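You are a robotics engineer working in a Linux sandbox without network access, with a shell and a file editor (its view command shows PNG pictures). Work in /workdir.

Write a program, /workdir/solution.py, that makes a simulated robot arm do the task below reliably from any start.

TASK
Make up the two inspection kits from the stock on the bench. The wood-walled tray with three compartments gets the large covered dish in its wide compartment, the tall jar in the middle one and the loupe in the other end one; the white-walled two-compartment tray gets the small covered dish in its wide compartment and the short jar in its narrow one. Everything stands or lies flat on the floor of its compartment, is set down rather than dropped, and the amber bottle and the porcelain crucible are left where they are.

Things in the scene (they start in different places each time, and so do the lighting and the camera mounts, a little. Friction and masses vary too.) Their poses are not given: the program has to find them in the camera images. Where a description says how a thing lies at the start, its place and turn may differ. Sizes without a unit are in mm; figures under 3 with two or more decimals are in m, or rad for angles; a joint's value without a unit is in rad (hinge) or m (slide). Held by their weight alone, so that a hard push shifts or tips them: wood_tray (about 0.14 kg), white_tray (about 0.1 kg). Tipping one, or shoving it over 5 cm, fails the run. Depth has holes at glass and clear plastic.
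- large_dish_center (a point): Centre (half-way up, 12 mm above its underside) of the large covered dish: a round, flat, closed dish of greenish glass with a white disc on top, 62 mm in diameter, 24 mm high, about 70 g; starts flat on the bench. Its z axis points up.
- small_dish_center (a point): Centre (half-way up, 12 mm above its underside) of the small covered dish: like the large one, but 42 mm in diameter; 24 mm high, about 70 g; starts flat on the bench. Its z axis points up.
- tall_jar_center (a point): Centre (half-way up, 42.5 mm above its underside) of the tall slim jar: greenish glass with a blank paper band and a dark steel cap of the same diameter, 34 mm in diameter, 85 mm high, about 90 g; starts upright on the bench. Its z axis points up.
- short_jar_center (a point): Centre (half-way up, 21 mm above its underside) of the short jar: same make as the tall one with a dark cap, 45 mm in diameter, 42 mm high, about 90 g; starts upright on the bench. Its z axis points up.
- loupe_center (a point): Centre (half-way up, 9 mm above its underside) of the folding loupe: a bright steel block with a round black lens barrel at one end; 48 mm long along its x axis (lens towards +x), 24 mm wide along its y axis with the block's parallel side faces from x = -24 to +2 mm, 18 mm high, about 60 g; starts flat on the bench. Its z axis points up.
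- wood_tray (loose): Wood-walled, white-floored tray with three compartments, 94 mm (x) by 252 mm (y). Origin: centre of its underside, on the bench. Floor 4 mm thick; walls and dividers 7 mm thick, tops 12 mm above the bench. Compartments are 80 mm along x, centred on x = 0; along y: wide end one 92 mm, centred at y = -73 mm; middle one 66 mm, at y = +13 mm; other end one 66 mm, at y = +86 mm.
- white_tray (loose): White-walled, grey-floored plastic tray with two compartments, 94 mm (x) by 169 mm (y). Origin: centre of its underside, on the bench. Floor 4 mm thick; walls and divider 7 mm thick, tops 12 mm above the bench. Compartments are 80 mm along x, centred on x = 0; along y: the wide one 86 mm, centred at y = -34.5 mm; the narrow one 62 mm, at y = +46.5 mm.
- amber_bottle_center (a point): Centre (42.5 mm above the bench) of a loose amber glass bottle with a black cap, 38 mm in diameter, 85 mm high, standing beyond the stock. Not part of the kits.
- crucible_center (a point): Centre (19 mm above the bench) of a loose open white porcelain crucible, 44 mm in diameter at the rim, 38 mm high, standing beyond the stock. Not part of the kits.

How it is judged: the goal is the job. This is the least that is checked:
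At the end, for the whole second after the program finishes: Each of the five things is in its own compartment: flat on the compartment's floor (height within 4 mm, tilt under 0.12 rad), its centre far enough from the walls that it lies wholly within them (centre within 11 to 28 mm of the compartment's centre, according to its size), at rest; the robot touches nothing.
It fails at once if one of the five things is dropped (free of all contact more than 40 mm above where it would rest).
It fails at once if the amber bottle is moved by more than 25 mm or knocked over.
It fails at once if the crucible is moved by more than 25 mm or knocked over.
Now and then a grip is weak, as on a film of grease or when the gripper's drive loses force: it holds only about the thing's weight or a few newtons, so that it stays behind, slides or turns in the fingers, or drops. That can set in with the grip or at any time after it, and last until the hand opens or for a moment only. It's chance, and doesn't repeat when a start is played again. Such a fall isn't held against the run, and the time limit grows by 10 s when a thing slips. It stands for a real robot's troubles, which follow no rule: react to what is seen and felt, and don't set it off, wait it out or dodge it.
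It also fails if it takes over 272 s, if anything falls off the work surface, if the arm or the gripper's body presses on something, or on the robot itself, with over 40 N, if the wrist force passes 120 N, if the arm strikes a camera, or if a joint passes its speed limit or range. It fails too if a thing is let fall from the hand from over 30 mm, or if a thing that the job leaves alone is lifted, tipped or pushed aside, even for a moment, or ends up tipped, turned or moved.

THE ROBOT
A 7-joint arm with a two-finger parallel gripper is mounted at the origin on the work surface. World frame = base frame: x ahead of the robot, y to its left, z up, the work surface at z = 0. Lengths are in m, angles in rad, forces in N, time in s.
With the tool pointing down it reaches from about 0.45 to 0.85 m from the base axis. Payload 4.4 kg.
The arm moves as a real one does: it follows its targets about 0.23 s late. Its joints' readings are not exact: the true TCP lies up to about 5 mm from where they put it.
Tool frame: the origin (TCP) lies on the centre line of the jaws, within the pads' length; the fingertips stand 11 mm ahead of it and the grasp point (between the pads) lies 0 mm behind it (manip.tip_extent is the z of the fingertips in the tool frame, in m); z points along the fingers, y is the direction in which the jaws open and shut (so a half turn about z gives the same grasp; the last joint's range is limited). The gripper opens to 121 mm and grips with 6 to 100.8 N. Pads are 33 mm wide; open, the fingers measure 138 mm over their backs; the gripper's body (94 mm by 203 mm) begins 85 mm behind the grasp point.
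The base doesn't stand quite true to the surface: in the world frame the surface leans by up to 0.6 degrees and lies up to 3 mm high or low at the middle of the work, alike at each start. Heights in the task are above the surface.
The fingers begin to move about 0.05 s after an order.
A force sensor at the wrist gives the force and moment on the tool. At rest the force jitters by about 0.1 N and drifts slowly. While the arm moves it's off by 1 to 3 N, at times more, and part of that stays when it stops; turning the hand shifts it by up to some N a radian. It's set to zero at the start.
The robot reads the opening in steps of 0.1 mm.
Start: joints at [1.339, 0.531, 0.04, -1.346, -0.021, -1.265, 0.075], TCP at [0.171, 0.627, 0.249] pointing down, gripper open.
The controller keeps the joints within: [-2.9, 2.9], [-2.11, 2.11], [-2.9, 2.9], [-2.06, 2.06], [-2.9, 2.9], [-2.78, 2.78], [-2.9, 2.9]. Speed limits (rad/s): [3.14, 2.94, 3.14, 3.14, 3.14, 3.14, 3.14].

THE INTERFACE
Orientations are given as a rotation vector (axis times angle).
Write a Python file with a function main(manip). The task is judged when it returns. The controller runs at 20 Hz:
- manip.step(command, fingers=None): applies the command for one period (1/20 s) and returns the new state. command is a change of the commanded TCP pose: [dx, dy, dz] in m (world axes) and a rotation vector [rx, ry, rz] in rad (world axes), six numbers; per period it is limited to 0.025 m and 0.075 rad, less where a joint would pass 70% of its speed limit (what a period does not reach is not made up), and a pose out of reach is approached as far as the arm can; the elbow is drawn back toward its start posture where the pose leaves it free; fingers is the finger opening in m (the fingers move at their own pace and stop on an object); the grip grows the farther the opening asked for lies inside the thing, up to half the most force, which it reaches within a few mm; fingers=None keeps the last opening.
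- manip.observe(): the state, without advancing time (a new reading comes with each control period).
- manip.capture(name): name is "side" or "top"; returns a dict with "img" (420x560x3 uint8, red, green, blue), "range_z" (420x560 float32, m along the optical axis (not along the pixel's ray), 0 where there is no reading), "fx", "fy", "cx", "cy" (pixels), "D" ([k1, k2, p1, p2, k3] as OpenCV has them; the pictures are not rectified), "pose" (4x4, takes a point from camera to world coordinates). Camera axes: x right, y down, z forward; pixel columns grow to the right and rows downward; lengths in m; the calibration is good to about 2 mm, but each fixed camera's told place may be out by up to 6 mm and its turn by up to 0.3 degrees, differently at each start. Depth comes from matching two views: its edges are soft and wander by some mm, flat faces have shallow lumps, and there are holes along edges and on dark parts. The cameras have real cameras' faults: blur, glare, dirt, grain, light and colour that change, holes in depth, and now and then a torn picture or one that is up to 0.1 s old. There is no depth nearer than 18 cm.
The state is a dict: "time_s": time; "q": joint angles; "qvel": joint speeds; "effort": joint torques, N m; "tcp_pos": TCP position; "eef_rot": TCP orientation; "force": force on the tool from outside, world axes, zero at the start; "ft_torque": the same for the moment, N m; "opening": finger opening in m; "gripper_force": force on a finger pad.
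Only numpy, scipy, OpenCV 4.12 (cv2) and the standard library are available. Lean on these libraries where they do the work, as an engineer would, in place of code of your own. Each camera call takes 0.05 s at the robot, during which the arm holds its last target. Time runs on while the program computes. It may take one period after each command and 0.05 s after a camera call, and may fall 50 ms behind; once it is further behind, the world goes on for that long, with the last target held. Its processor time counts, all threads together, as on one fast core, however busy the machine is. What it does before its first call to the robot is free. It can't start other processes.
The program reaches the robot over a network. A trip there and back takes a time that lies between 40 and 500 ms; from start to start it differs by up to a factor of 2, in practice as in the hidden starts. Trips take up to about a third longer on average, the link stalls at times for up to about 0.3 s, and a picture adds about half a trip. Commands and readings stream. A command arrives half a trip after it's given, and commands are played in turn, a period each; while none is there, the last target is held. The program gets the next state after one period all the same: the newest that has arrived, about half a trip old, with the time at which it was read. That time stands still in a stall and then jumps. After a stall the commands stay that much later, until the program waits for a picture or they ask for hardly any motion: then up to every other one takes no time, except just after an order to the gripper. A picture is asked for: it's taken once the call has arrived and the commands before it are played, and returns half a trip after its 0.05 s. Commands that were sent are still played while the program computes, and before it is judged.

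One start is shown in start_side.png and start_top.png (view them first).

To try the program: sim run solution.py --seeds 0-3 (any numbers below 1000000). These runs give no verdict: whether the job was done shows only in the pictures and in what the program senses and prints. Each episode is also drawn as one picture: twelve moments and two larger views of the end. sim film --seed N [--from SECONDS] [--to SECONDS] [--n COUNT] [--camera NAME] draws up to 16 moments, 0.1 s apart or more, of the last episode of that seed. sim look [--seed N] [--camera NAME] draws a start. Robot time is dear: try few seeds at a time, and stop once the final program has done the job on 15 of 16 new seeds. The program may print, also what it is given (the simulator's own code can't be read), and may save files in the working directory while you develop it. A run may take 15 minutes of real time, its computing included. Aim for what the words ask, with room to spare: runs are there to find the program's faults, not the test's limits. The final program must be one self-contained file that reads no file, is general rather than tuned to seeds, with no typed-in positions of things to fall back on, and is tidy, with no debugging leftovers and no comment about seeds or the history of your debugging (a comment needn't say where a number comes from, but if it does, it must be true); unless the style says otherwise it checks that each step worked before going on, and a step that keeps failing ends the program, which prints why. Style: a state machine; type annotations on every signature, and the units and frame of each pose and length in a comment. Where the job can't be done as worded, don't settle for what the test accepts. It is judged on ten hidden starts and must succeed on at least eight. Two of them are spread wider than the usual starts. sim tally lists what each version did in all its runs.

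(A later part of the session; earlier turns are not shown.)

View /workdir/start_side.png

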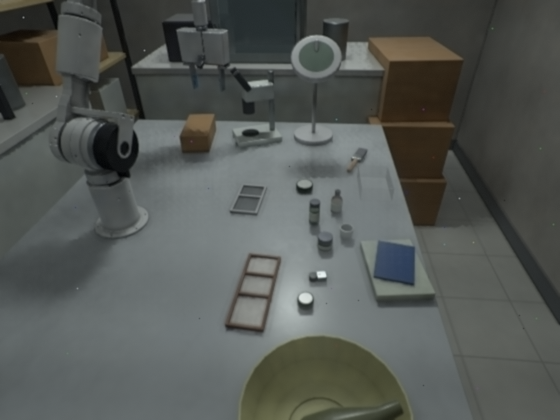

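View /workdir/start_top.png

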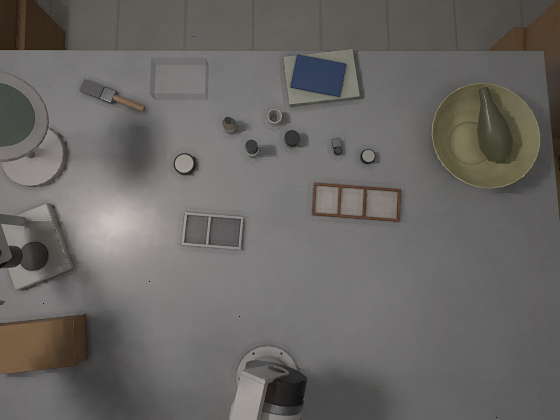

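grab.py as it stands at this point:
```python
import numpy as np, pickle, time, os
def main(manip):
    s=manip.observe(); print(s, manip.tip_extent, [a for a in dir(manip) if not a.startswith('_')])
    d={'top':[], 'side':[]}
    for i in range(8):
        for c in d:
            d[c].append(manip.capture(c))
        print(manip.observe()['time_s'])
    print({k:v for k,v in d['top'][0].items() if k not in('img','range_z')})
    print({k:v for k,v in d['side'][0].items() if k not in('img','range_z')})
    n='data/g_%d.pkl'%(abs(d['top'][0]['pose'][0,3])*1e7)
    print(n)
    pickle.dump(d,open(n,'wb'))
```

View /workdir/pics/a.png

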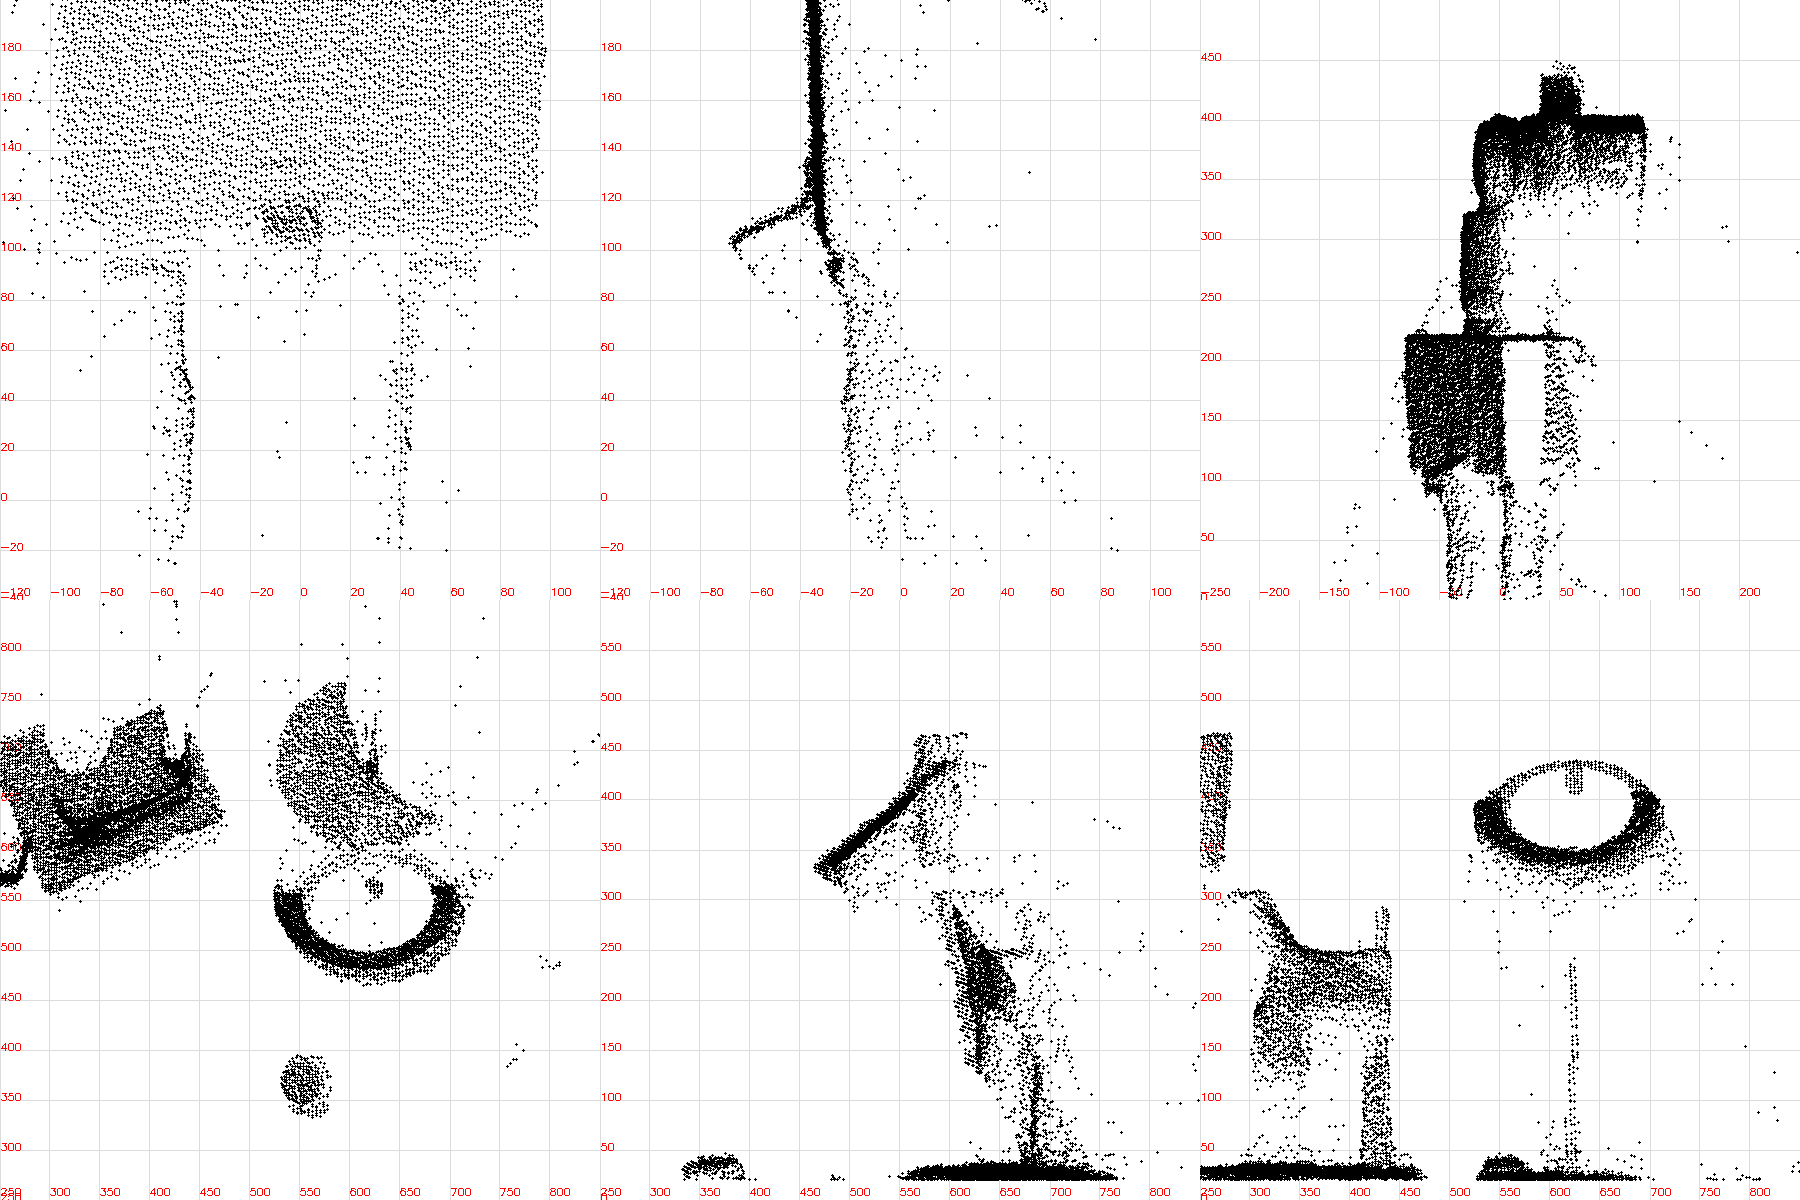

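```bash
cd /workdir; cat > grab.py <<'E'
import pickle
def main(manip):
    d={'top':[manip.capture('top') for i in range(4)], 'side':[manip.capture('side') for i in range(3)]}
    n='data/g_%d.pkl'%(abs(d['top'][0]['pose'][0,3])*1e7)
    print(n)
    pickle.dump(d,open(n,'wb'))
E
sim run grab.py --seeds 5-12 | grep -v peaks | tr -d '\n'; echo
cat > v5.py <<'E'
import pickle,glob,cv2,numpy as np,os
fs=sorted(glob.glob('data/g_*'),key=os.path.getmtime)[4:]
T=[]
for fn in fs:
    d=pickle.load(open(fn,'rb'));f=d['top'][0]
    z=np.array([g['range_z'] for g in d['top']]);z[z==0]=np.nan;z=np.nanmedian(z,0)
    v,u=np.mgrid[:420,:560]
    h=(np.dstack([(u-f['cx'])/f['fx']*z,(v-f['cy'])/f['fy']*z,z])@f['pose'][:3,:3].T+f['pose'][:3,3])[...,2];h-=np.nanmedian(h[80:270,130:430])
    im=cv2.applyColorMap(np.clip((np.nan_to_num(h)+.008)/.06*255,0,255).astype(np.uint8),cv2.COLORMAP_TURBO);im[np.isnan(h)]=0
    T.append(cv2.resize(np.hstack([f['img'][90:270,130:420,::-1],im[90:270,130:420]]),None,fx=1.7,fy=1.7))
cv2.imwrite('pics/a.png',np.vstack([np.hstack(T[i:i+2]) for i in (0,2,4,6)]))
log,caps=pickle.load(open('data/t2.pkl','rb'))
F=np.array([np.r_[s['force'],s['ft_torque']] for *_,s in log]);print(F[::12].round(2))
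E
python3 v5.py 2>/dev/null
```

View /workdir/pics/a.png

```text
seed 5: ran (5.49 s)  printed:    data/g_3364025.pklseed 6: ran (5.28 s)  printed:    data/g_3635790.pklseed 7: ran (7.78 s)  printed:    data/g_3232165.pklseed 8: ran (7.49 s)  printed:    data/g_3584219.pklseed 9: ran (7.74 s)  printed:    data/g_3368718.pklseed 10: ran (7.47 s)  printed:    data/g_3633356.pklseed 11: ran (7.59 s)  printed:    data/g_3334919.pklseed 12: ran (6.61 s)  printed:    data/g_3460459.pkl8 run
[[ 0.    0.    0.   -0.   -0.   -0.01]
 [ 0.06  0.13  0.07 -0.    0.    0.01]
 [-0.78 -0.49 -0.79  0.04  0.02 -0.01]
 [-0.26 -0.74 -0.03 -0.09 -0.02 -0.  ]
 [-1.2   1.38 -0.6   0.02  0.04  0.  ]
 [ 1.62 -1.04 -0.62 -0.11 -0.12  0.01]
 [ 0.63 -0.93 -0.47  0.04 -0.01 -0.01]
 [ 0.17 -0.15 -0.13 -0.11 -0.06 -0.02]
 [ 0.83 -0.56 -0.33 -0.06 -0.04 -0.01]
 [ 0.27 -0.74 -0.2  -0.05 -0.02 -0.  ]
 [ 0.74 -0.46  0.03 -0.05 -0.04 -0.01]
 [ 0.46 -0.86  0.37 -0.04 -0.07 -0.  ]
 [ 0.69 -0.58  0.08 -0.05 -0.01 -0.02]
 [ 0.79 -0.6  -0.14 -0.05 -0.03 -0.01]
 [ 0.94 -0.47  0.13 -0.05 -0.05 -0.01]
 [ 0.52 -0.28 -1.02 -0.04 -0.03 -0.  ]
 [ 0.73 -0.45 -0.05 -0.04 -0.02  0.01]
 [ 0.39 -0.95 -0.21 -0.05 -0.02 -0.02]
 [ 0.53 -1.02  0.04 -0.05 -0.04 -0.01]
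 [ 0.26 -0.22 -0.33 -0.06 -0.05 -0.01]
 [ 0.59 -0.58  0.14 -0.04 -0.   -0.02]
 [ 0.74 -0.58 -0.1  -0.04 -0.02 -0.  ]
 [ 0.8  -0.53 -0.09 -0.04 -0.03 -0.01]
 [ 0.7  -0.36 -0.54 -0.05 -0.05 -0.  ]
 [ 0.83 -0.19  0.04 -0.03 -0.06 -0.02]
 [ 0.72 -0.62  0.04 -0.06 -0.04  0.  ]
 [ 0.39 -0.47 -0.15 -0.05 -0.04  0.  ]
 [ 0.09 -0.49 -0.11 -0.06 -0.04 -0.  ]
 [ 0.32 -0.91 -0.56 -0.03 -0.03 -0.01]
 [ 1.55 -0.34  0.31 -0.05 -0.11 -0.01]
 [ 0.46 -0.52  0.09 -0.04 -0.06 -0.01]
 [ 0.87 -0.68  0.14 -0.03 -0.06 -0.01]
 [ 0.89 -0.71  0.15 -0.05 -0.06 -0.01]
 [ 0.9  -0.38 -0.09 -0.05 -0.04 -0.01]
 [ 0.92  0.09  0.32 -0.04 -0.07  0.01]
 [ 0.53 -0.77 -0.29 -0.05 -0.22 -0.01]
 [-0.18 -0.09 -0.   -0.06 -0.4   0.  ]
 [ 0.12 -0.73 -0.08 -0.06 -0.49  0.01]
 [ 0.96 -0.5   0.04 -0.05 -0.52 -0.  ]
 [ 0.41 -0.47 -0.38 -0.05 -0.51  0.01]
 [ 0.35 -0.47 -0.1  -0.05 -0.5  -0.  ]
 [ 0.25 -1.44 -0.11 -0.06 -0.42  0.01]
 [-0.9  -0.99  1.16 -0.06 -0.24  0.01]
 [ 0.57 -0.63  0.25 -0.07 -0.05 -0.  ]
 [ 0.83 -0.33 -0.13 -0.05 -0.06 -0.  ]
 [ 0.62 -0.21 -0.06 -0.05 -0.05 -0.01]
 [ 0.77 -0.59  1.33 -0.08 -0.09 -0.02]
 [ 0.48 -0.46  0.44 -0.02 -0.04 -0.01]
 [ 0.28  0.01  0.4  -0.01 -0.03 -0.  ]
 [ 0.6  -0.62  0.49 -0.06 -0.06 -0.02]
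 [ 0.43 -0.57  0.38 -0.05 -0.06  0.  ]
 [ 0.51 -0.35  0.53 -0.06 -0.04 -0.01]]
```

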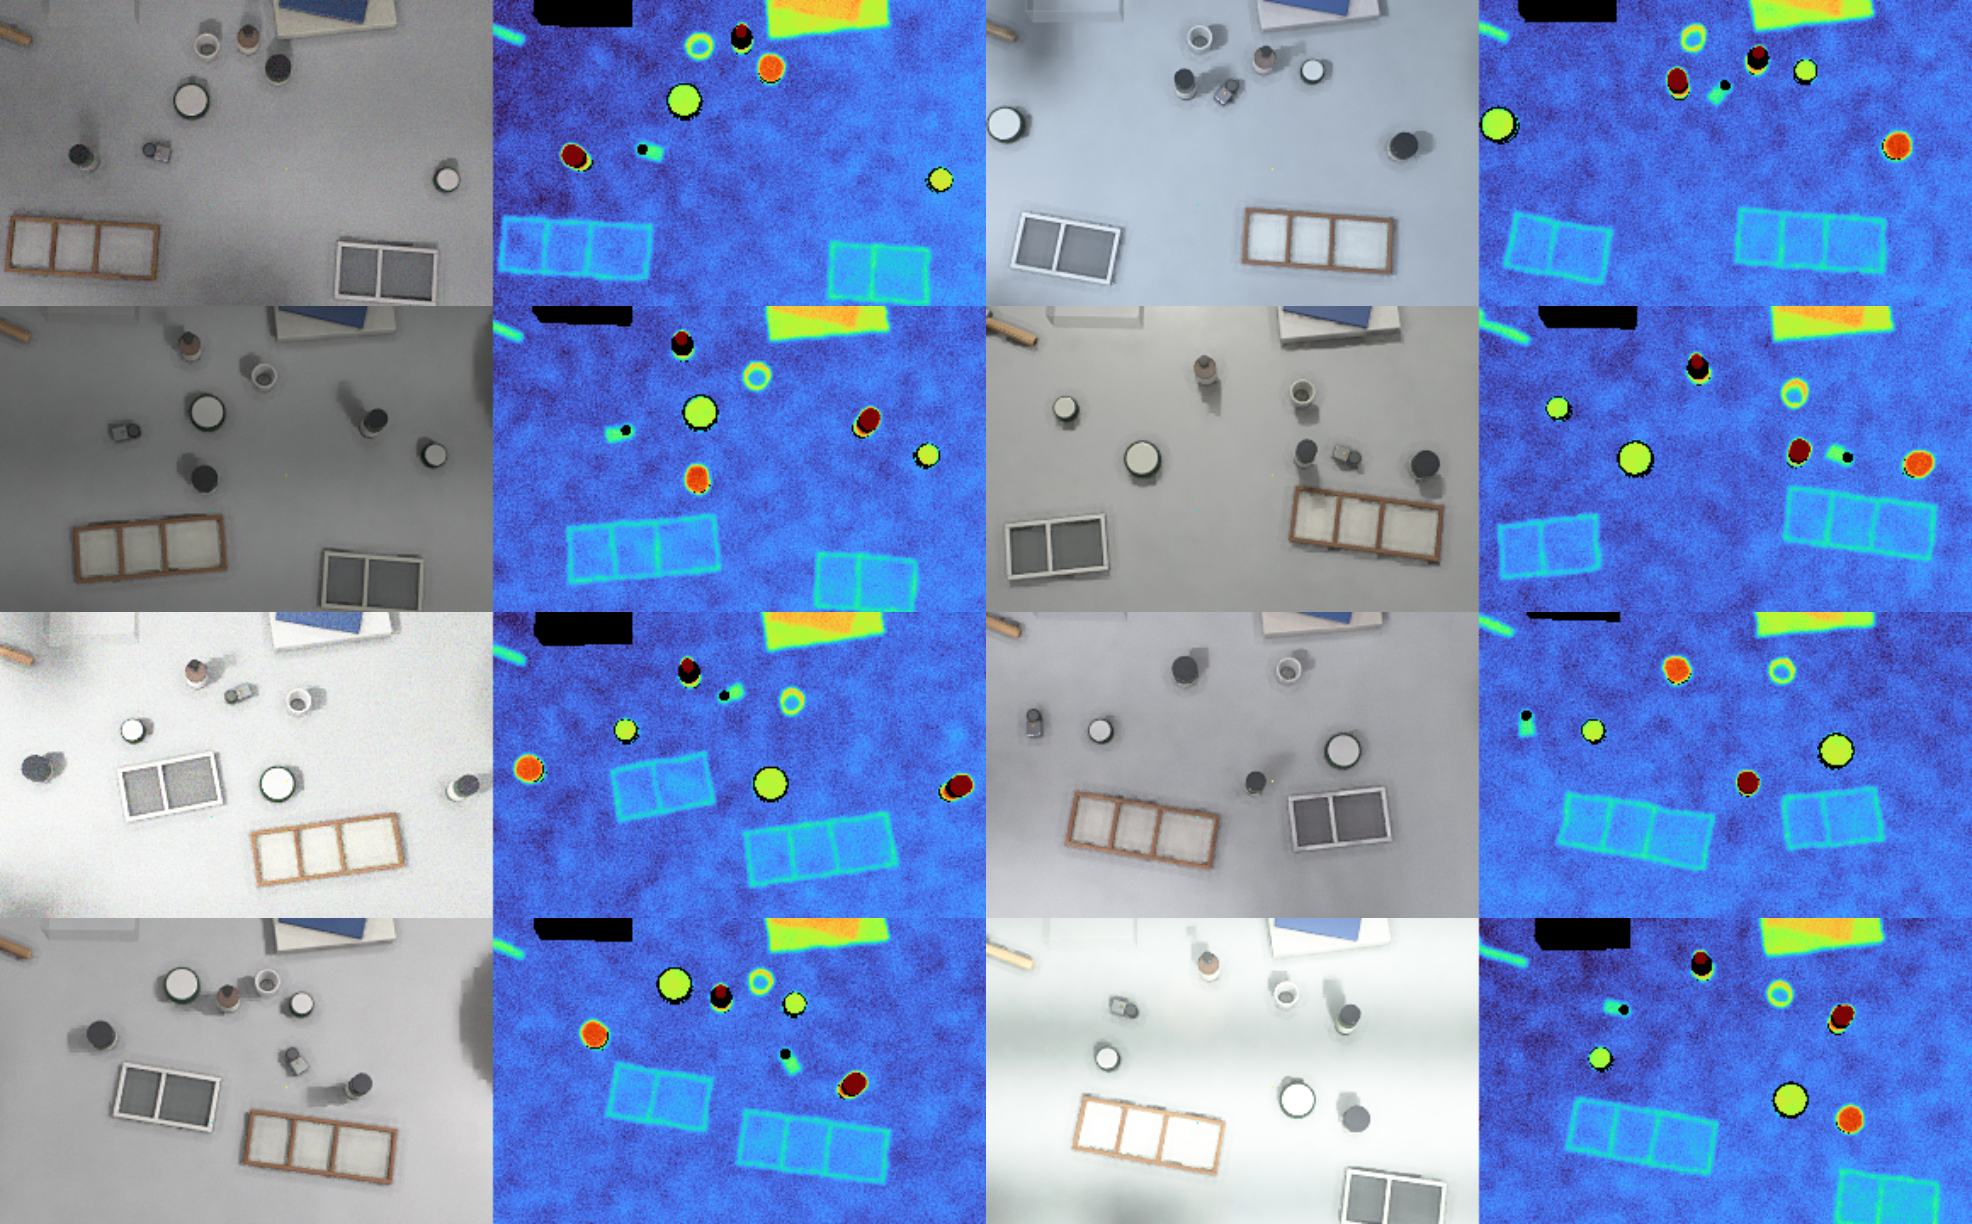

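```bash
cd /workdir; cat > p1.py <<'E'
"""Make up the two inspection kits from the stock on the bench.

A state machine (class Job) moves one thing at a time and looks again after each move.
Depth tells what lies where; the sharper colour picture tells exactly where.

Units are m, rad, N and s. Frames:
  world  the robot's base frame, as its joints report it.
  map    x, y as the top camera reports the world frame; z is the height above the bench.
  tool   origin at the TCP, z along the fingers, y along the travel of the jaws.
  own    a thing's or a tray's frame, with its origin at the centre of its underside.
"""
from __future__ import annotations

from dataclasses import dataclass, replace
from enum import Enum, auto
from itertools import product
from typing import Any, Callable

import cv2
import numpy as np
from scipy import ndimage, sparse
from scipy.sparse.csgraph import dijkstra
from scipy.spatial import cKDTree
from scipy.spatial.transform import Rotation

Array = np.ndarray


class Failure(Exception):
    """The job cannot go on; the message says why."""


# ------------------------------------------------------------------ the parts

@dataclass(frozen=True)
class Tray:
    name: str
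    length: float                              # m, along its own y
    cells: tuple[tuple[float, float], ...]     # (centre, length) of each compartment: m, own y
    wall_tint: tuple[float, float, float]      # RGB weights that make the walls stand out


@dataclass(frozen=True)
class Thing:
    name: str
    width: float                # m, diameter or size along its own y
    length: float               # m, diameter or size along its own x
    height: float               # m
    bite: float = 0.0           # m, how far the fingertips reach below its top
    tray: Tray | None = None    # where it belongs; None if it is to be left alone
    cell: int = 0
    tolerance: float = 0.0      # m, accepted distance from the compartment's centre


TRAY_WIDTH = 0.094    # m, along the tray's own x
TRAY_FLOOR = 0.004    # m above the bench
WALL_TOP = 0.012      # m above the bench
WALL = 0.007          # m thick
LENS_X = 0.013        # m, centre of the lens on the loupe's own x
BLOCK_X = -0.011      # m, centre of the block on the loupe's own x
CAP_HEIGHT = 0.012    # m, of either jar's cap

WOOD_TRAY = Tray("wood tray", 0.252, ((-0.073, 0.092), (0.013, 0.066), (0.086, 0.066)),
                 (0.7, -0.4, -0.7))
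WHITE_TRAY = Tray("white tray", 0.169, ((-0.0345, 0.086), (0.0465, 0.062)), (0.3, 0.4, 0.3))
SMALL_DISH = Thing("small dish", 0.042, 0.042, 0.024, 0.015, WHITE_TRAY, 0, 0.011)
LARGE_DISH = Thing("large dish", 0.062, 0.062, 0.024, 0.014, WOOD_TRAY, 0, 0.0065)
SHORT_JAR = Thing("short jar", 0.045, 0.045, 0.042, 0.018, WHITE_TRAY, 1, 0.0065)
TALL_JAR = Thing("tall jar", 0.034, 0.034, 0.085, 0.018, WOOD_TRAY, 1, 0.011)
LOUPE = Thing("loupe", 0.024, 0.048, 0.018, 0.013, WOOD_TRAY, 2, 0.009)
BOTTLE = Thing("amber bottle", 0.038, 0.038, 0.085)
CRUCIBLE = Thing("crucible", 0.044, 0.044, 0.038)
# Roomy fits go first: each one refines the camera-to-arm offset for the tight fits.
STOCK = (SMALL_DISH, LOUPE, LARGE_DISH, SHORT_JAR, TALL_JAR)


@dataclass(frozen=True)
class Pose:
    xy: Array             # m, map
    yaw: float = 0.0      # rad about map z
    level: float = 0.0    # m, map z of the underside

    def to_map(self, points: Array) -> Array:
        """Own x, y (m) to map x, y (m)."""
        return self.xy + np.asarray(points) @ turn(self.yaw).T

    def to_own(self, points: Array) -> Array:
        """Map x, y (m) to own x, y (m)."""
        return (points - self.xy) @ turn(self.yaw)


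def turn(angle: float) -> Array:
    """Matrix of a plane rotation by an angle (rad)."""
    return np.array([[np.cos(angle), -np.sin(angle)], [np.sin(angle), np.cos(angle)]])


def circle(count: int) -> Array:
    """Evenly spaced unit vectors."""
    angles = np.linspace(0, 2 * np.pi, count, endpoint=False)
    return np.column_stack([np.cos(angles), np.sin(angles)])


def box_distance(points: Array, half_size: Any) -> Array:
    """Signed distance (m) of points from a box centred on the origin of their frame."""
    excess = np.abs(points) - half_size
    return np.linalg.norm(np.maximum(excess, 0), axis=-1) + np.minimum(excess.max(axis=-1), 0)


def wall_lines(tray: Tray) -> tuple[Array, Array]:
    """Points along the middle of the walls (m, own x, y) and the walls' normals there."""
    half_x, half_y = (TRAY_WIDTH - WALL) / 2, (tray.length - WALL) / 2
    cross_walls = [-half_y] + [centre + (size + WALL) / 2 for centre, size in tray.cells]
    rows = [(x, y, 1, 0) for x in (-half_x, half_x) for y in np.linspace(-half_y, half_y, 50)]
    rows += [(x, y, 0, 1) for y in cross_walls for x in np.linspace(-half_x, half_x, 22)]
    table = np.array(rows)
    return table[:, :2], table[:, 2:]


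# ------------------------------------------------------------------ seeing

MAP_LOW = np.array([0.18, -0.52])    # m, map: corners of the part of the bench searched
MAP_HIGH = np.array([0.90, 0.52])
PIXEL = 0.002                        # m per pixel of a plan picture
# Map x, y (m) of each pixel of a plan picture: columns run along x, rows along y.
PLAN_XY = np.dstack(np.meshgrid(*(np.arange(a, b, PIXEL) for a, b in zip(MAP_LOW, MAP_HIGH))))
MIN_MATCH = 0.5                      # least template score that counts as found


class View:
    """The median of a few pictures from one camera, referred to the bench's plane."""

    def __init__(self, frames: list[dict[str, Any]]) -> None:
        first = frames[0]
        self.pose = first["pose"]    # camera to world, m
        self.distortion = np.asarray(first["D"], float)
        self.matrix = np.array([[first["fx"], 0, first["cx"]],
                                [0, first["fy"], first["cy"]], [0, 0, 1]])
        self.colour = np.median([f["img"] for f in frames], axis=0).astype(np.float32)
        self.grey = self.colour.mean(axis=2)
        ranges = np.ma.masked_equal([f["range_z"] for f in frames], 0)
        holes = 2 * ranges.count(axis=0) < len(frames)
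        depth = np.where(holes, np.nan, np.ma.median(ranges, axis=0).filled(np.nan))
        pixels = np.dstack(np.indices(depth.shape)[::-1]).astype(np.float32)
        rays = cv2.undistortPoints(pixels.reshape(-1, 1, 2), self.matrix, self.distortion)
        rays = np.dstack([rays.reshape(pixels.shape), np.ones(depth.shape)])
        points = (rays * depth[..., None]) @ self.pose[:3, :3].T + self.pose[:3, 3]
        self.bench = self._fit_bench(points[::3, ::3].reshape(-1, 3))
        points[..., 2] -= points[..., :2] @ self.bench[:2] + self.bench[2]
        self.points = points         # m, map; NaN where there is no depth
        self.height = points[..., 2].astype(np.float32)
        self.holes = holes.astype(np.float32)

    @staticmethod
    def _fit_bench(points: Array) -> Array:
        """Coefficients of the bench's plane z = a x + b y + c (m, world by this camera)."""
        points = points[np.all((points[:, :2] > MAP_LOW) & (points[:, :2] < MAP_HIGH), axis=1)]
        terms = np.column_stack([points[:, :2], np.ones(len(points))])
        plane = np.zeros(3)
        for band in (0.025, 0.008, 0.004, 0.003):
            near = np.abs(points[:, 2] - terms @ plane) < band
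            plane = np.linalg.lstsq(terms[near], points[near, 2], rcond=None)[0]
        return plane

    def plan(self, image: Array, level: float) -> Array:
        """The image as a plan picture, true for whatever lies at that level (m, map z)."""
        to_xy = np.column_stack([PIXEL * np.eye(2), MAP_LOW])
        to_z = self.bench[:2] @ to_xy + [0, 0, self.bench[2] + level]
        to_camera = np.linalg.inv(self.pose)[:3] @ np.vstack([to_xy, to_z, [0, 0, 1]])
        maps = cv2.initUndistortRectifyMap(self.matrix, self.distortion, np.linalg.inv(to_camera),
                                           np.eye(3), PLAN_XY.shape[1::-1], cv2.CV_32FC1)
        return cv2.remap(image.astype(np.float32), *maps, cv2.INTER_LINEAR)

    def layer(self, low: float, high: float, level: float) -> Array:
        """Plan picture that is 1 where a surface is between two heights (all m, map z)."""
        return self.plan((self.height > low) & (self.height < high), level)


def sample(plan: Array, points: Array) -> Array:
    """Values of a plan picture at points (m, map x, y)."""
    index = np.moveaxis((points - MAP_LOW) / PIXEL, -1, 0)[::-1]
    return ndimage.map_coordinates(plan, index, order=1, mode="nearest")


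def template_grid(radius: float, yaw: float = 0.0) -> Array:
    """Own x, y (m) of each pixel of a template for something turned by yaw (rad, map)."""
    axis = np.arange(-round(radius / PIXEL), round(radius / PIXEL) + 1) * PIXEL
    return np.dstack(np.meshgrid(axis, axis)) @ turn(yaw)


def contrast(plan: Array, inside: Array, outside: Array) -> Array:
    """At each pixel, the picture's mean under one template mask less that under another."""
    return cv2.filter2D(plan, -1, inside / inside.sum() - outside / outside.sum())


def peak(scores: Array, yaw: float = 0.0) -> tuple[float, Pose]:
    """The best score of a plan picture and its pose (m and rad, map)."""
    _, best, _, (column, row) = cv2.minMaxLoc(scores)
    return best, Pose(PLAN_XY[row, column], yaw)


def fit_edges(plan: Array, start: Pose, bright: Array, dark: Array, shift: float,
              swing: float = 0.0, signed: bool = True) -> Pose:
    """The pose near start at which pairs of points (m, own x, y) best straddle edges.

    The search goes from coarse to fine over +-shift (m, map) and +-swing (rad).
    """
    pose = start
    steps = np.linspace(-1, 1, 9)
    for scale in (1.0, 0.3, 0.09):
        moves = scale * shift * np.array(list(product(steps, steps)))
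        trials = []
        for yaw in np.unique(pose.yaw + scale * swing * steps):
            turned = replace(pose, yaw=yaw)
            rise = (sample(plan, turned.to_map(bright) + moves[:, None])
                    - sample(plan, turned.to_map(dark) + moves[:, None]))
            scores = np.arcsinh((rise if signed else np.abs(rise)) / 20).sum(axis=1)
            trials.append((scores.max(), replace(turned, xy=pose.xy + moves[scores.argmax()])))
        pose = max(trials, key=lambda trial: trial[0])[1]
    return pose


def fit_tray(view: View, tray: Tray, start: Pose, shift: float) -> Pose:
    """The tray's pose (map) from the colour of its walls, within shift (m) of start."""
    points, normals = wall_lines(tray)
    beside = np.vstack([points + WALL * normals, points - WALL * normals])
    plan = view.plan(view.colour @ np.float32(tray.wall_tint), WALL_TOP - 0.003)
    return fit_edges(plan, start, np.vstack([points, points]), beside, shift, 0.06)


def find_tray(view: View, tray: Tray, free: Array, last: Pose | None) -> Pose | None:
    """The tray's pose (map) among the free pixels; if known before, at about that turn."""
    low = np.where(view.height < WALL_TOP + 0.003, view.height, TRAY_FLOOR)
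    plan = view.plan(np.maximum(low, -0.004), WALL_TOP - 0.003) * free
    yaws = np.arange(-np.pi, np.pi, 0.07) if last is None else last.yaw + 0.07 * np.arange(-4, 5)
    radius = tray.length / 2 + 0.025
    padded = np.pad(plan, round(radius / PIXEL))
    trials = []
    for yaw in yaws:
        grid = template_grid(radius, yaw)
        relief = WALL_TOP * np.all(np.abs(grid) < (TRAY_WIDTH / 2, tray.length / 2), axis=-1)
        for centre, size in tray.cells:
            floor = np.abs(grid - (0, centre)) < (TRAY_WIDTH / 2 - WALL, size / 2)
            relief[floor.all(axis=-1)] = TRAY_FLOOR
        relief = cv2.GaussianBlur(relief.astype(np.float32), (0, 0), 1.3)
        trials.append(peak(cv2.matchTemplate(padded, relief, cv2.TM_CCOEFF_NORMED), yaw))
    score, pose = max(trials, key=lambda trial: trial[0])
    DBG.append((tray.name, score, max([s for s, p in trials if np.cos(p.yaw - pose.yaw) < 0] + [0])))  #D
    return fit_tray(view, tray, pose, 0.007) if score > MIN_MATCH else None


def find_round(view: View, thing: Thing, free: Array) -> Pose | None:
    """The pose (map) of an upright round thing, known by the height and size of its top."""
    radius = 0.010 if thing is BOTTLE else thing.width / 2    # m; a bottle's top is its cap
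    r = np.linalg.norm(template_grid(radius + 0.014), axis=-1)
    inside, outside = r < radius - 0.003, (r > radius + 0.004) & (r < radius + 0.012)
    if thing is CRUCIBLE:    # its thin rim reads low, and is hollow
        top = view.layer(0.017, thing.height + 0.004, thing.height - 0.008)
        inside, outside = inside & (r > 0.014), outside | (r < 0.008)
    else:
        top = view.layer(0.8 * thing.height, thing.height + WALL_TOP + 0.003, thing.height)
    score, pose = peak(contrast(top, inside, outside) * free)
    DBG.append((thing.name, score, (contrast(top, inside, outside) * free * (np.linalg.norm(PLAN_XY - pose.xy, axis=-1) > .03)).max()))  #D
    if score < MIN_MATCH:
        return None
    if thing.tray is None:
        return pose
    face = sample(view.plan(view.height, thing.height), pose.to_map(0.5 * radius * circle(24)))
    pose = replace(pose, level=float(np.ma.median(np.ma.masked_invalid(face))) - thing.height)
    rim = circle(48)
    if thing in (SMALL_DISH, LARGE_DISH):    # a white disc within a dark rim
        level, bright, dark = thing.height, radius - 0.0055, radius - 0.0015
    else:                                    # a dark cap
        level, bright, dark = thing.height - CAP_HEIGHT / 2, radius + 0.003, radius - 0.002
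    plan = view.plan(view.grey, pose.level + level)
    return fit_edges(plan, pose, bright * rim, dark * rim, 0.006)


def find_loupe(view: View, free: Array) -> Pose | None:
    """The loupe's pose (map): a low block beside the depth hole that its lens makes."""
    top = view.layer(0.0125, LOUPE.height + WALL_TOP + 0.003, LOUPE.height)
    holes = view.plan(view.holes, LOUPE.height)
    trials = []
    for yaw in np.arange(-np.pi, np.pi, np.pi / 12):
        grid = template_grid(0.040, yaw)
        lens = np.linalg.norm(grid - (LENS_X, 0), axis=-1)
        block = box_distance(grid - (BLOCK_X, 0), (0.011, 0.010)) < 0
        around = np.abs(box_distance(grid, (LOUPE.length / 2, LOUPE.width / 2)) - 0.007) < 0.004
        scores = contrast(top, block, around) + contrast(holes, lens < 0.008,
                                                         (lens > 0.012) & (lens < 0.018))
        trials.append(peak(scores / 2 * free, yaw))
    score, pose = max(trials, key=lambda trial: trial[0])
    DBG.append(("loupe", score, pose.yaw))  #D
    if score < MIN_MATCH:
        return None
    face = sample(view.plan(view.height, LOUPE.height),
                  pose.to_map((BLOCK_X, 0) + 0.005 * circle(12)))
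    pose = replace(pose, level=float(np.ma.median(np.ma.masked_invalid(face))) - LOUPE.height)
    half = LOUPE.width / 2
    rows = [(x, side * half, 0, side) for side in (-1, 1) for x in np.linspace(-0.022, 0, 12)]
    rows += [(-LOUPE.length / 2, y, -1, 0) for y in np.linspace(-0.010, 0.010, 10)]
    rows += [(LENS_X + 0.011 * c, 0.011 * s, c, s) for c, s in circle(36) if c > -0.5]
    edge, normal = np.hsplit(np.array(rows), 2)
    plan = view.plan(view.grey, pose.level + LOUPE.height - 0.004)
    return fit_edges(plan, pose, edge + 0.002 * normal, edge - 0.002 * normal, 0.003, 0.25,
                     signed=False)


@dataclass
class Scene:
    """What one look from the top camera shows."""
    view: View
    trays: dict[Tray, Pose]
    things: dict[Thing, Pose]

    def berth(self, thing: Thing) -> Pose:
        """Centre of the floor of the thing's compartment (m and rad, map)."""
        tray = self.trays[thing.tray]
        return Pose(tray.to_map((0, thing.tray.cells[thing.cell][0])), tray.yaw, TRAY_FLOOR)


def read_scene(view: View, last: Scene | None) -> Scene:
    """Find trays and things, the most distinct first; each takes its place from the rest."""
    scene = Scene(view, {}, {})
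    free = np.ones(PLAN_XY.shape[:2], np.float32)
    for tray in (WOOD_TRAY, WHITE_TRAY):
        pose = find_tray(view, tray, free, last.trays.get(tray) if last else None)
        if pose is not None:
            scene.trays[tray] = pose
            free[box_distance(pose.to_own(PLAN_XY), (TRAY_WIDTH / 2, tray.length / 2)) < 0.004] = 0
    free[:] = 1
    for thing in (TALL_JAR, BOTTLE, LARGE_DISH, SHORT_JAR, SMALL_DISH, LOUPE, CRUCIBLE):
        pose = find_loupe(view, free) if thing is LOUPE else find_round(view, thing, free)
        if pose is not None:
            scene.things[thing] = pose
            free[np.linalg.norm(PLAN_XY - pose.xy, axis=-1) < thing.length / 2 + 0.008] = 0
    return scene
DBG = []  #D
E
cat > tp.py <<'E'
import pickle,glob,os,time,cv2,numpy as np,sys
import p1 as S
cv2.setNumThreads(1)
fs=sorted(glob.glob('data/g_*'),key=os.path.getmtime)
def tile(v,pose,z,pts,half=.04,half2=None):
    im=v.plan(v.colour,z);half2=half2 or half;k=150/(2*half)
    g=np.dstack(np.meshgrid(np.arange(int(2*half2*k))/k-half2,np.arange(150)/k-half))[...,::-1]*-1+pose.xy
    m=((g-S.MAP_LOW)/S.PIXEL).astype(np.float32);t=cv2.remap(im,m[...,0],m[...,1],cv2.INTER_CUBIC);t=np.clip(t*230/t.max(),0,255).astype(np.uint8)[...,::-1].copy()
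    for p in pose.to_map(pts)-pose.xy: cv2.circle(t,(int(round((half2-p[1])*k)),int(round((half-p[0])*k))),1,(0,0,255),-1)
    return t
def row(sc):
    v=sc.view;r=[]
    for t in S.STOCK+(S.BOTTLE,S.CRUCIBLE):
        if t not in sc.things: r.append(np.zeros((150,150,3),np.uint8));continue
        p=sc.things[t]
        pts=S.circle(12)*t.width/2 if t is not S.LOUPE else np.array([[-24,12],[-24,-12],[2,12],[2,-12],[-11,12],[-11,-12],[24,0],[13,0]])/1e3
        r.append(tile(v,p,t.height+p.level,pts))
    for t,p in sc.trays.items(): r.append(tile(v,p,.012,S.wall_lines(t)[0][::3],.07,.14))
    return np.hstack(r)
if __name__=='__main__':
  rows=[]
  for fn in fs:
    d=pickle.load(open(fn,'rb'));t=time.time();v=S.View(d['top'][:3]);t1=time.time();S.DBG.clear();sc=S.read_scene(v,None);t2=time.time()
    print(' '.join('%s %.2f/%.2f'%(n[:7],a,b) for n,a,b in S.DBG),'%.2f %.2f'%(t1-t,t2-t1))
    sv=S.View(d['side'][:3])
    print('    ',[round(p.level*1e3,1) for t,p in sc.things.items() if t.tray],round(sc.things[S.LOUPE].yaw,2),[(((q:=S.fit_tray(sv,t,p,.02)).xy-p.xy).round(4)*1e3,round(float(q.yaw-p.yaw),3)) for t,p in sc.trays.items()])
    rows.append(row(sc))
  cv2.imwrite('pics/a.png',np.vstack(rows))
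E
python3 tp.py
```

View /workdir/pics/a.png

```text
wood tr 0.79/0.74 white t 0.88/0.82 tall ja 0.98/0.71 amber b 1.00/0.73 large d 0.87/0.50 short j 0.99/0.50 small d 0.92/0.68 loupe 0.93/0.52 crucibl 0.86/0.65 0.12 1.82
     [-1.5, 1.2, -0.9, -0.8, 0.0] 0.64 [(array([ 1.5, -0.5]), -0.006), (array([2.5, 8.5]), 0.003)]
wood tr 0.86/0.81 white t 0.87/0.83 tall ja 0.99/0.62 amber b 1.00/0.72 large d 0.89/0.48 short j 0.95/0.59 small d 0.93/0.74 loupe 0.96/1.31 crucibl 0.83/0.67 0.10 1.79
     [0.3, -0.3, -0.4, 0.7, 0.2] 1.33 [(array([-1., -1.]), 0.0), (array([-3.,  7.]), 0.005)]
wood tr 0.85/0.81 white t 0.87/0.84 tall ja 0.99/0.69 amber b 1.00/0.75 large d 0.91/0.52 short j 0.99/0.49 small d 0.84/0.75 loupe 0.93/-1.83 crucibl 0.94/0.65 0.08 1.83
     [-0.4, 0.9, -0.5, -0.4, -0.5] -1.79 [(array([  7.4, -15.6]), 0.003), (array([ 5.5, -8.1]), -0.003)]
wood tr 0.82/0.77 white t 0.87/0.83 tall ja 0.99/0.65 amber b 1.00/0.71 large d 0.88/0.52 short j 0.99/0.53 small d 0.88/0.66 loupe 0.94/1.31 crucibl 0.89/0.67 0.08 1.70
     [-0.0, -0.0, -1.7, -1.2, -0.3] 1.25 [(array([-4. , -7.4]), 0.003), (array([-6.5, -0.5]), 0.001)]
wood tr 0.85/0.80 white t 0.90/0.86 tall ja 1.00/0.65 amber b 0.98/0.73 large d 0.90/0.53 short j 0.99/0.58 small d 0.91/0.75 loupe 0.95/1.31 crucibl 0.89/0.68 0.08 1.77
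     [-0.5, 0.3, -0.4, 0.7, -0.7] 1.3 [(array([8.1, 0.6]), -0.009), (array([2.1, 9.6]), -0.006)]
wood tr 0.85/0.77 white t 0.87/0.83 tall ja 0.98/0.60 amber b 1.00/0.74 large d 0.86/0.48 short j 0.99/0.53 small d 0.90/0.70 loupe 0.90/-0.79 crucibl 0.85/0.69 0.09 1.85
     [-1.2, 0.8, 0.7, 0.3, -1.9] -0.67 [(array([ 2.5, -7.9]), 0.002), (array([-3.5,  1.5]), 0.01)]
wood tr 0.81/0.75 white t 0.88/0.83 tall ja 0.98/0.66 amber b 1.00/0.71 large d 0.85/0.48 short j 0.94/0.60 small d 0.88/0.68 loupe 0.90/-1.05 crucibl 0.77/0.58 0.08 1.71
     [-0.5, 0.3, 0.8, 1.1, -0.9] -1.33 [(array([ 0. , -6.5]), 0.0), (array([-2.1, -1. ]), 0.002)]
wood tr 0.76/0.71 white t 0.89/0.84 tall ja 0.98/0.64 amber b 1.00/0.75 large d 0.89/0.49 short j 0.99/0.48 small d 0.92/0.75 loupe 0.94/-1.83 crucibl 0.80/0.72 0.08 1.84
     [0.7, 1.0, -1.9, 0.5, 0.4] -1.91 [(array([-3.5,  0.5]), 0.0), (array([-4. ,  7.5]), 0.0)]
wood tr 0.81/0.77 white t 0.85/0.83 tall ja 1.00/0.67 amber b 1.00/0.75 large d 0.90/0.49 short j 1.00/0.55 small d 0.93/0.60 loupe 0.95/1.83 crucibl 0.89/0.57 0.08 1.65
     [1.0, -0.0, 0.5, 2.3, 0.7] 1.91 [(array([-9.6, -0.5]), 0.001), (array([-15. ,   9.6]), 0.006)]
wood tr 0.86/0.80 white t 0.84/0.82 tall ja 0.99/0.57 amber b 1.00/0.75 large d 0.90/0.53 short j 0.98/0.50 small d 0.91/0.68 loupe 0.92/0.00 crucibl 0.88/0.66 0.09 1.72
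     [-0.4, 1.1, 0.3, 0.1, -2.2] 0.11 [(array([-0.6,  1. ]), 0.003), (array([-2.5,  9.4]), 0.003)]
wood tr 0.83/0.77 white t 0.88/0.84 tall ja 0.99/0.65 amber b 1.00/0.74 large d 0.89/0.51 short j 0.98/0.52 small d 0.91/0.69 loupe 0.96/0.52 crucibl 0.94/0.63 0.08 1.79
     [0.6, 0.7, -0.0, 0.4, -0.4] 0.55 [(array([-5.9, -5.5]), 0.01), (array([-9.6,  1.5]), 0.008)]
wood tr 0.85/0.79 white t 0.90/0.86 tall ja 0.98/0.72 amber b 1.00/0.71 large d 0.89/0.52 short j 0.98/0.59 small d 0.88/0.68 loupe 0.92/-1.83 crucibl 0.88/0.58 0.09 1.77
     [-0.0, 0.4, -0.6, -0.5, -1.5] -1.85 [(array([ 9. , -5.5]), 0.002), (array([6., 1.]), 0.003)]
```

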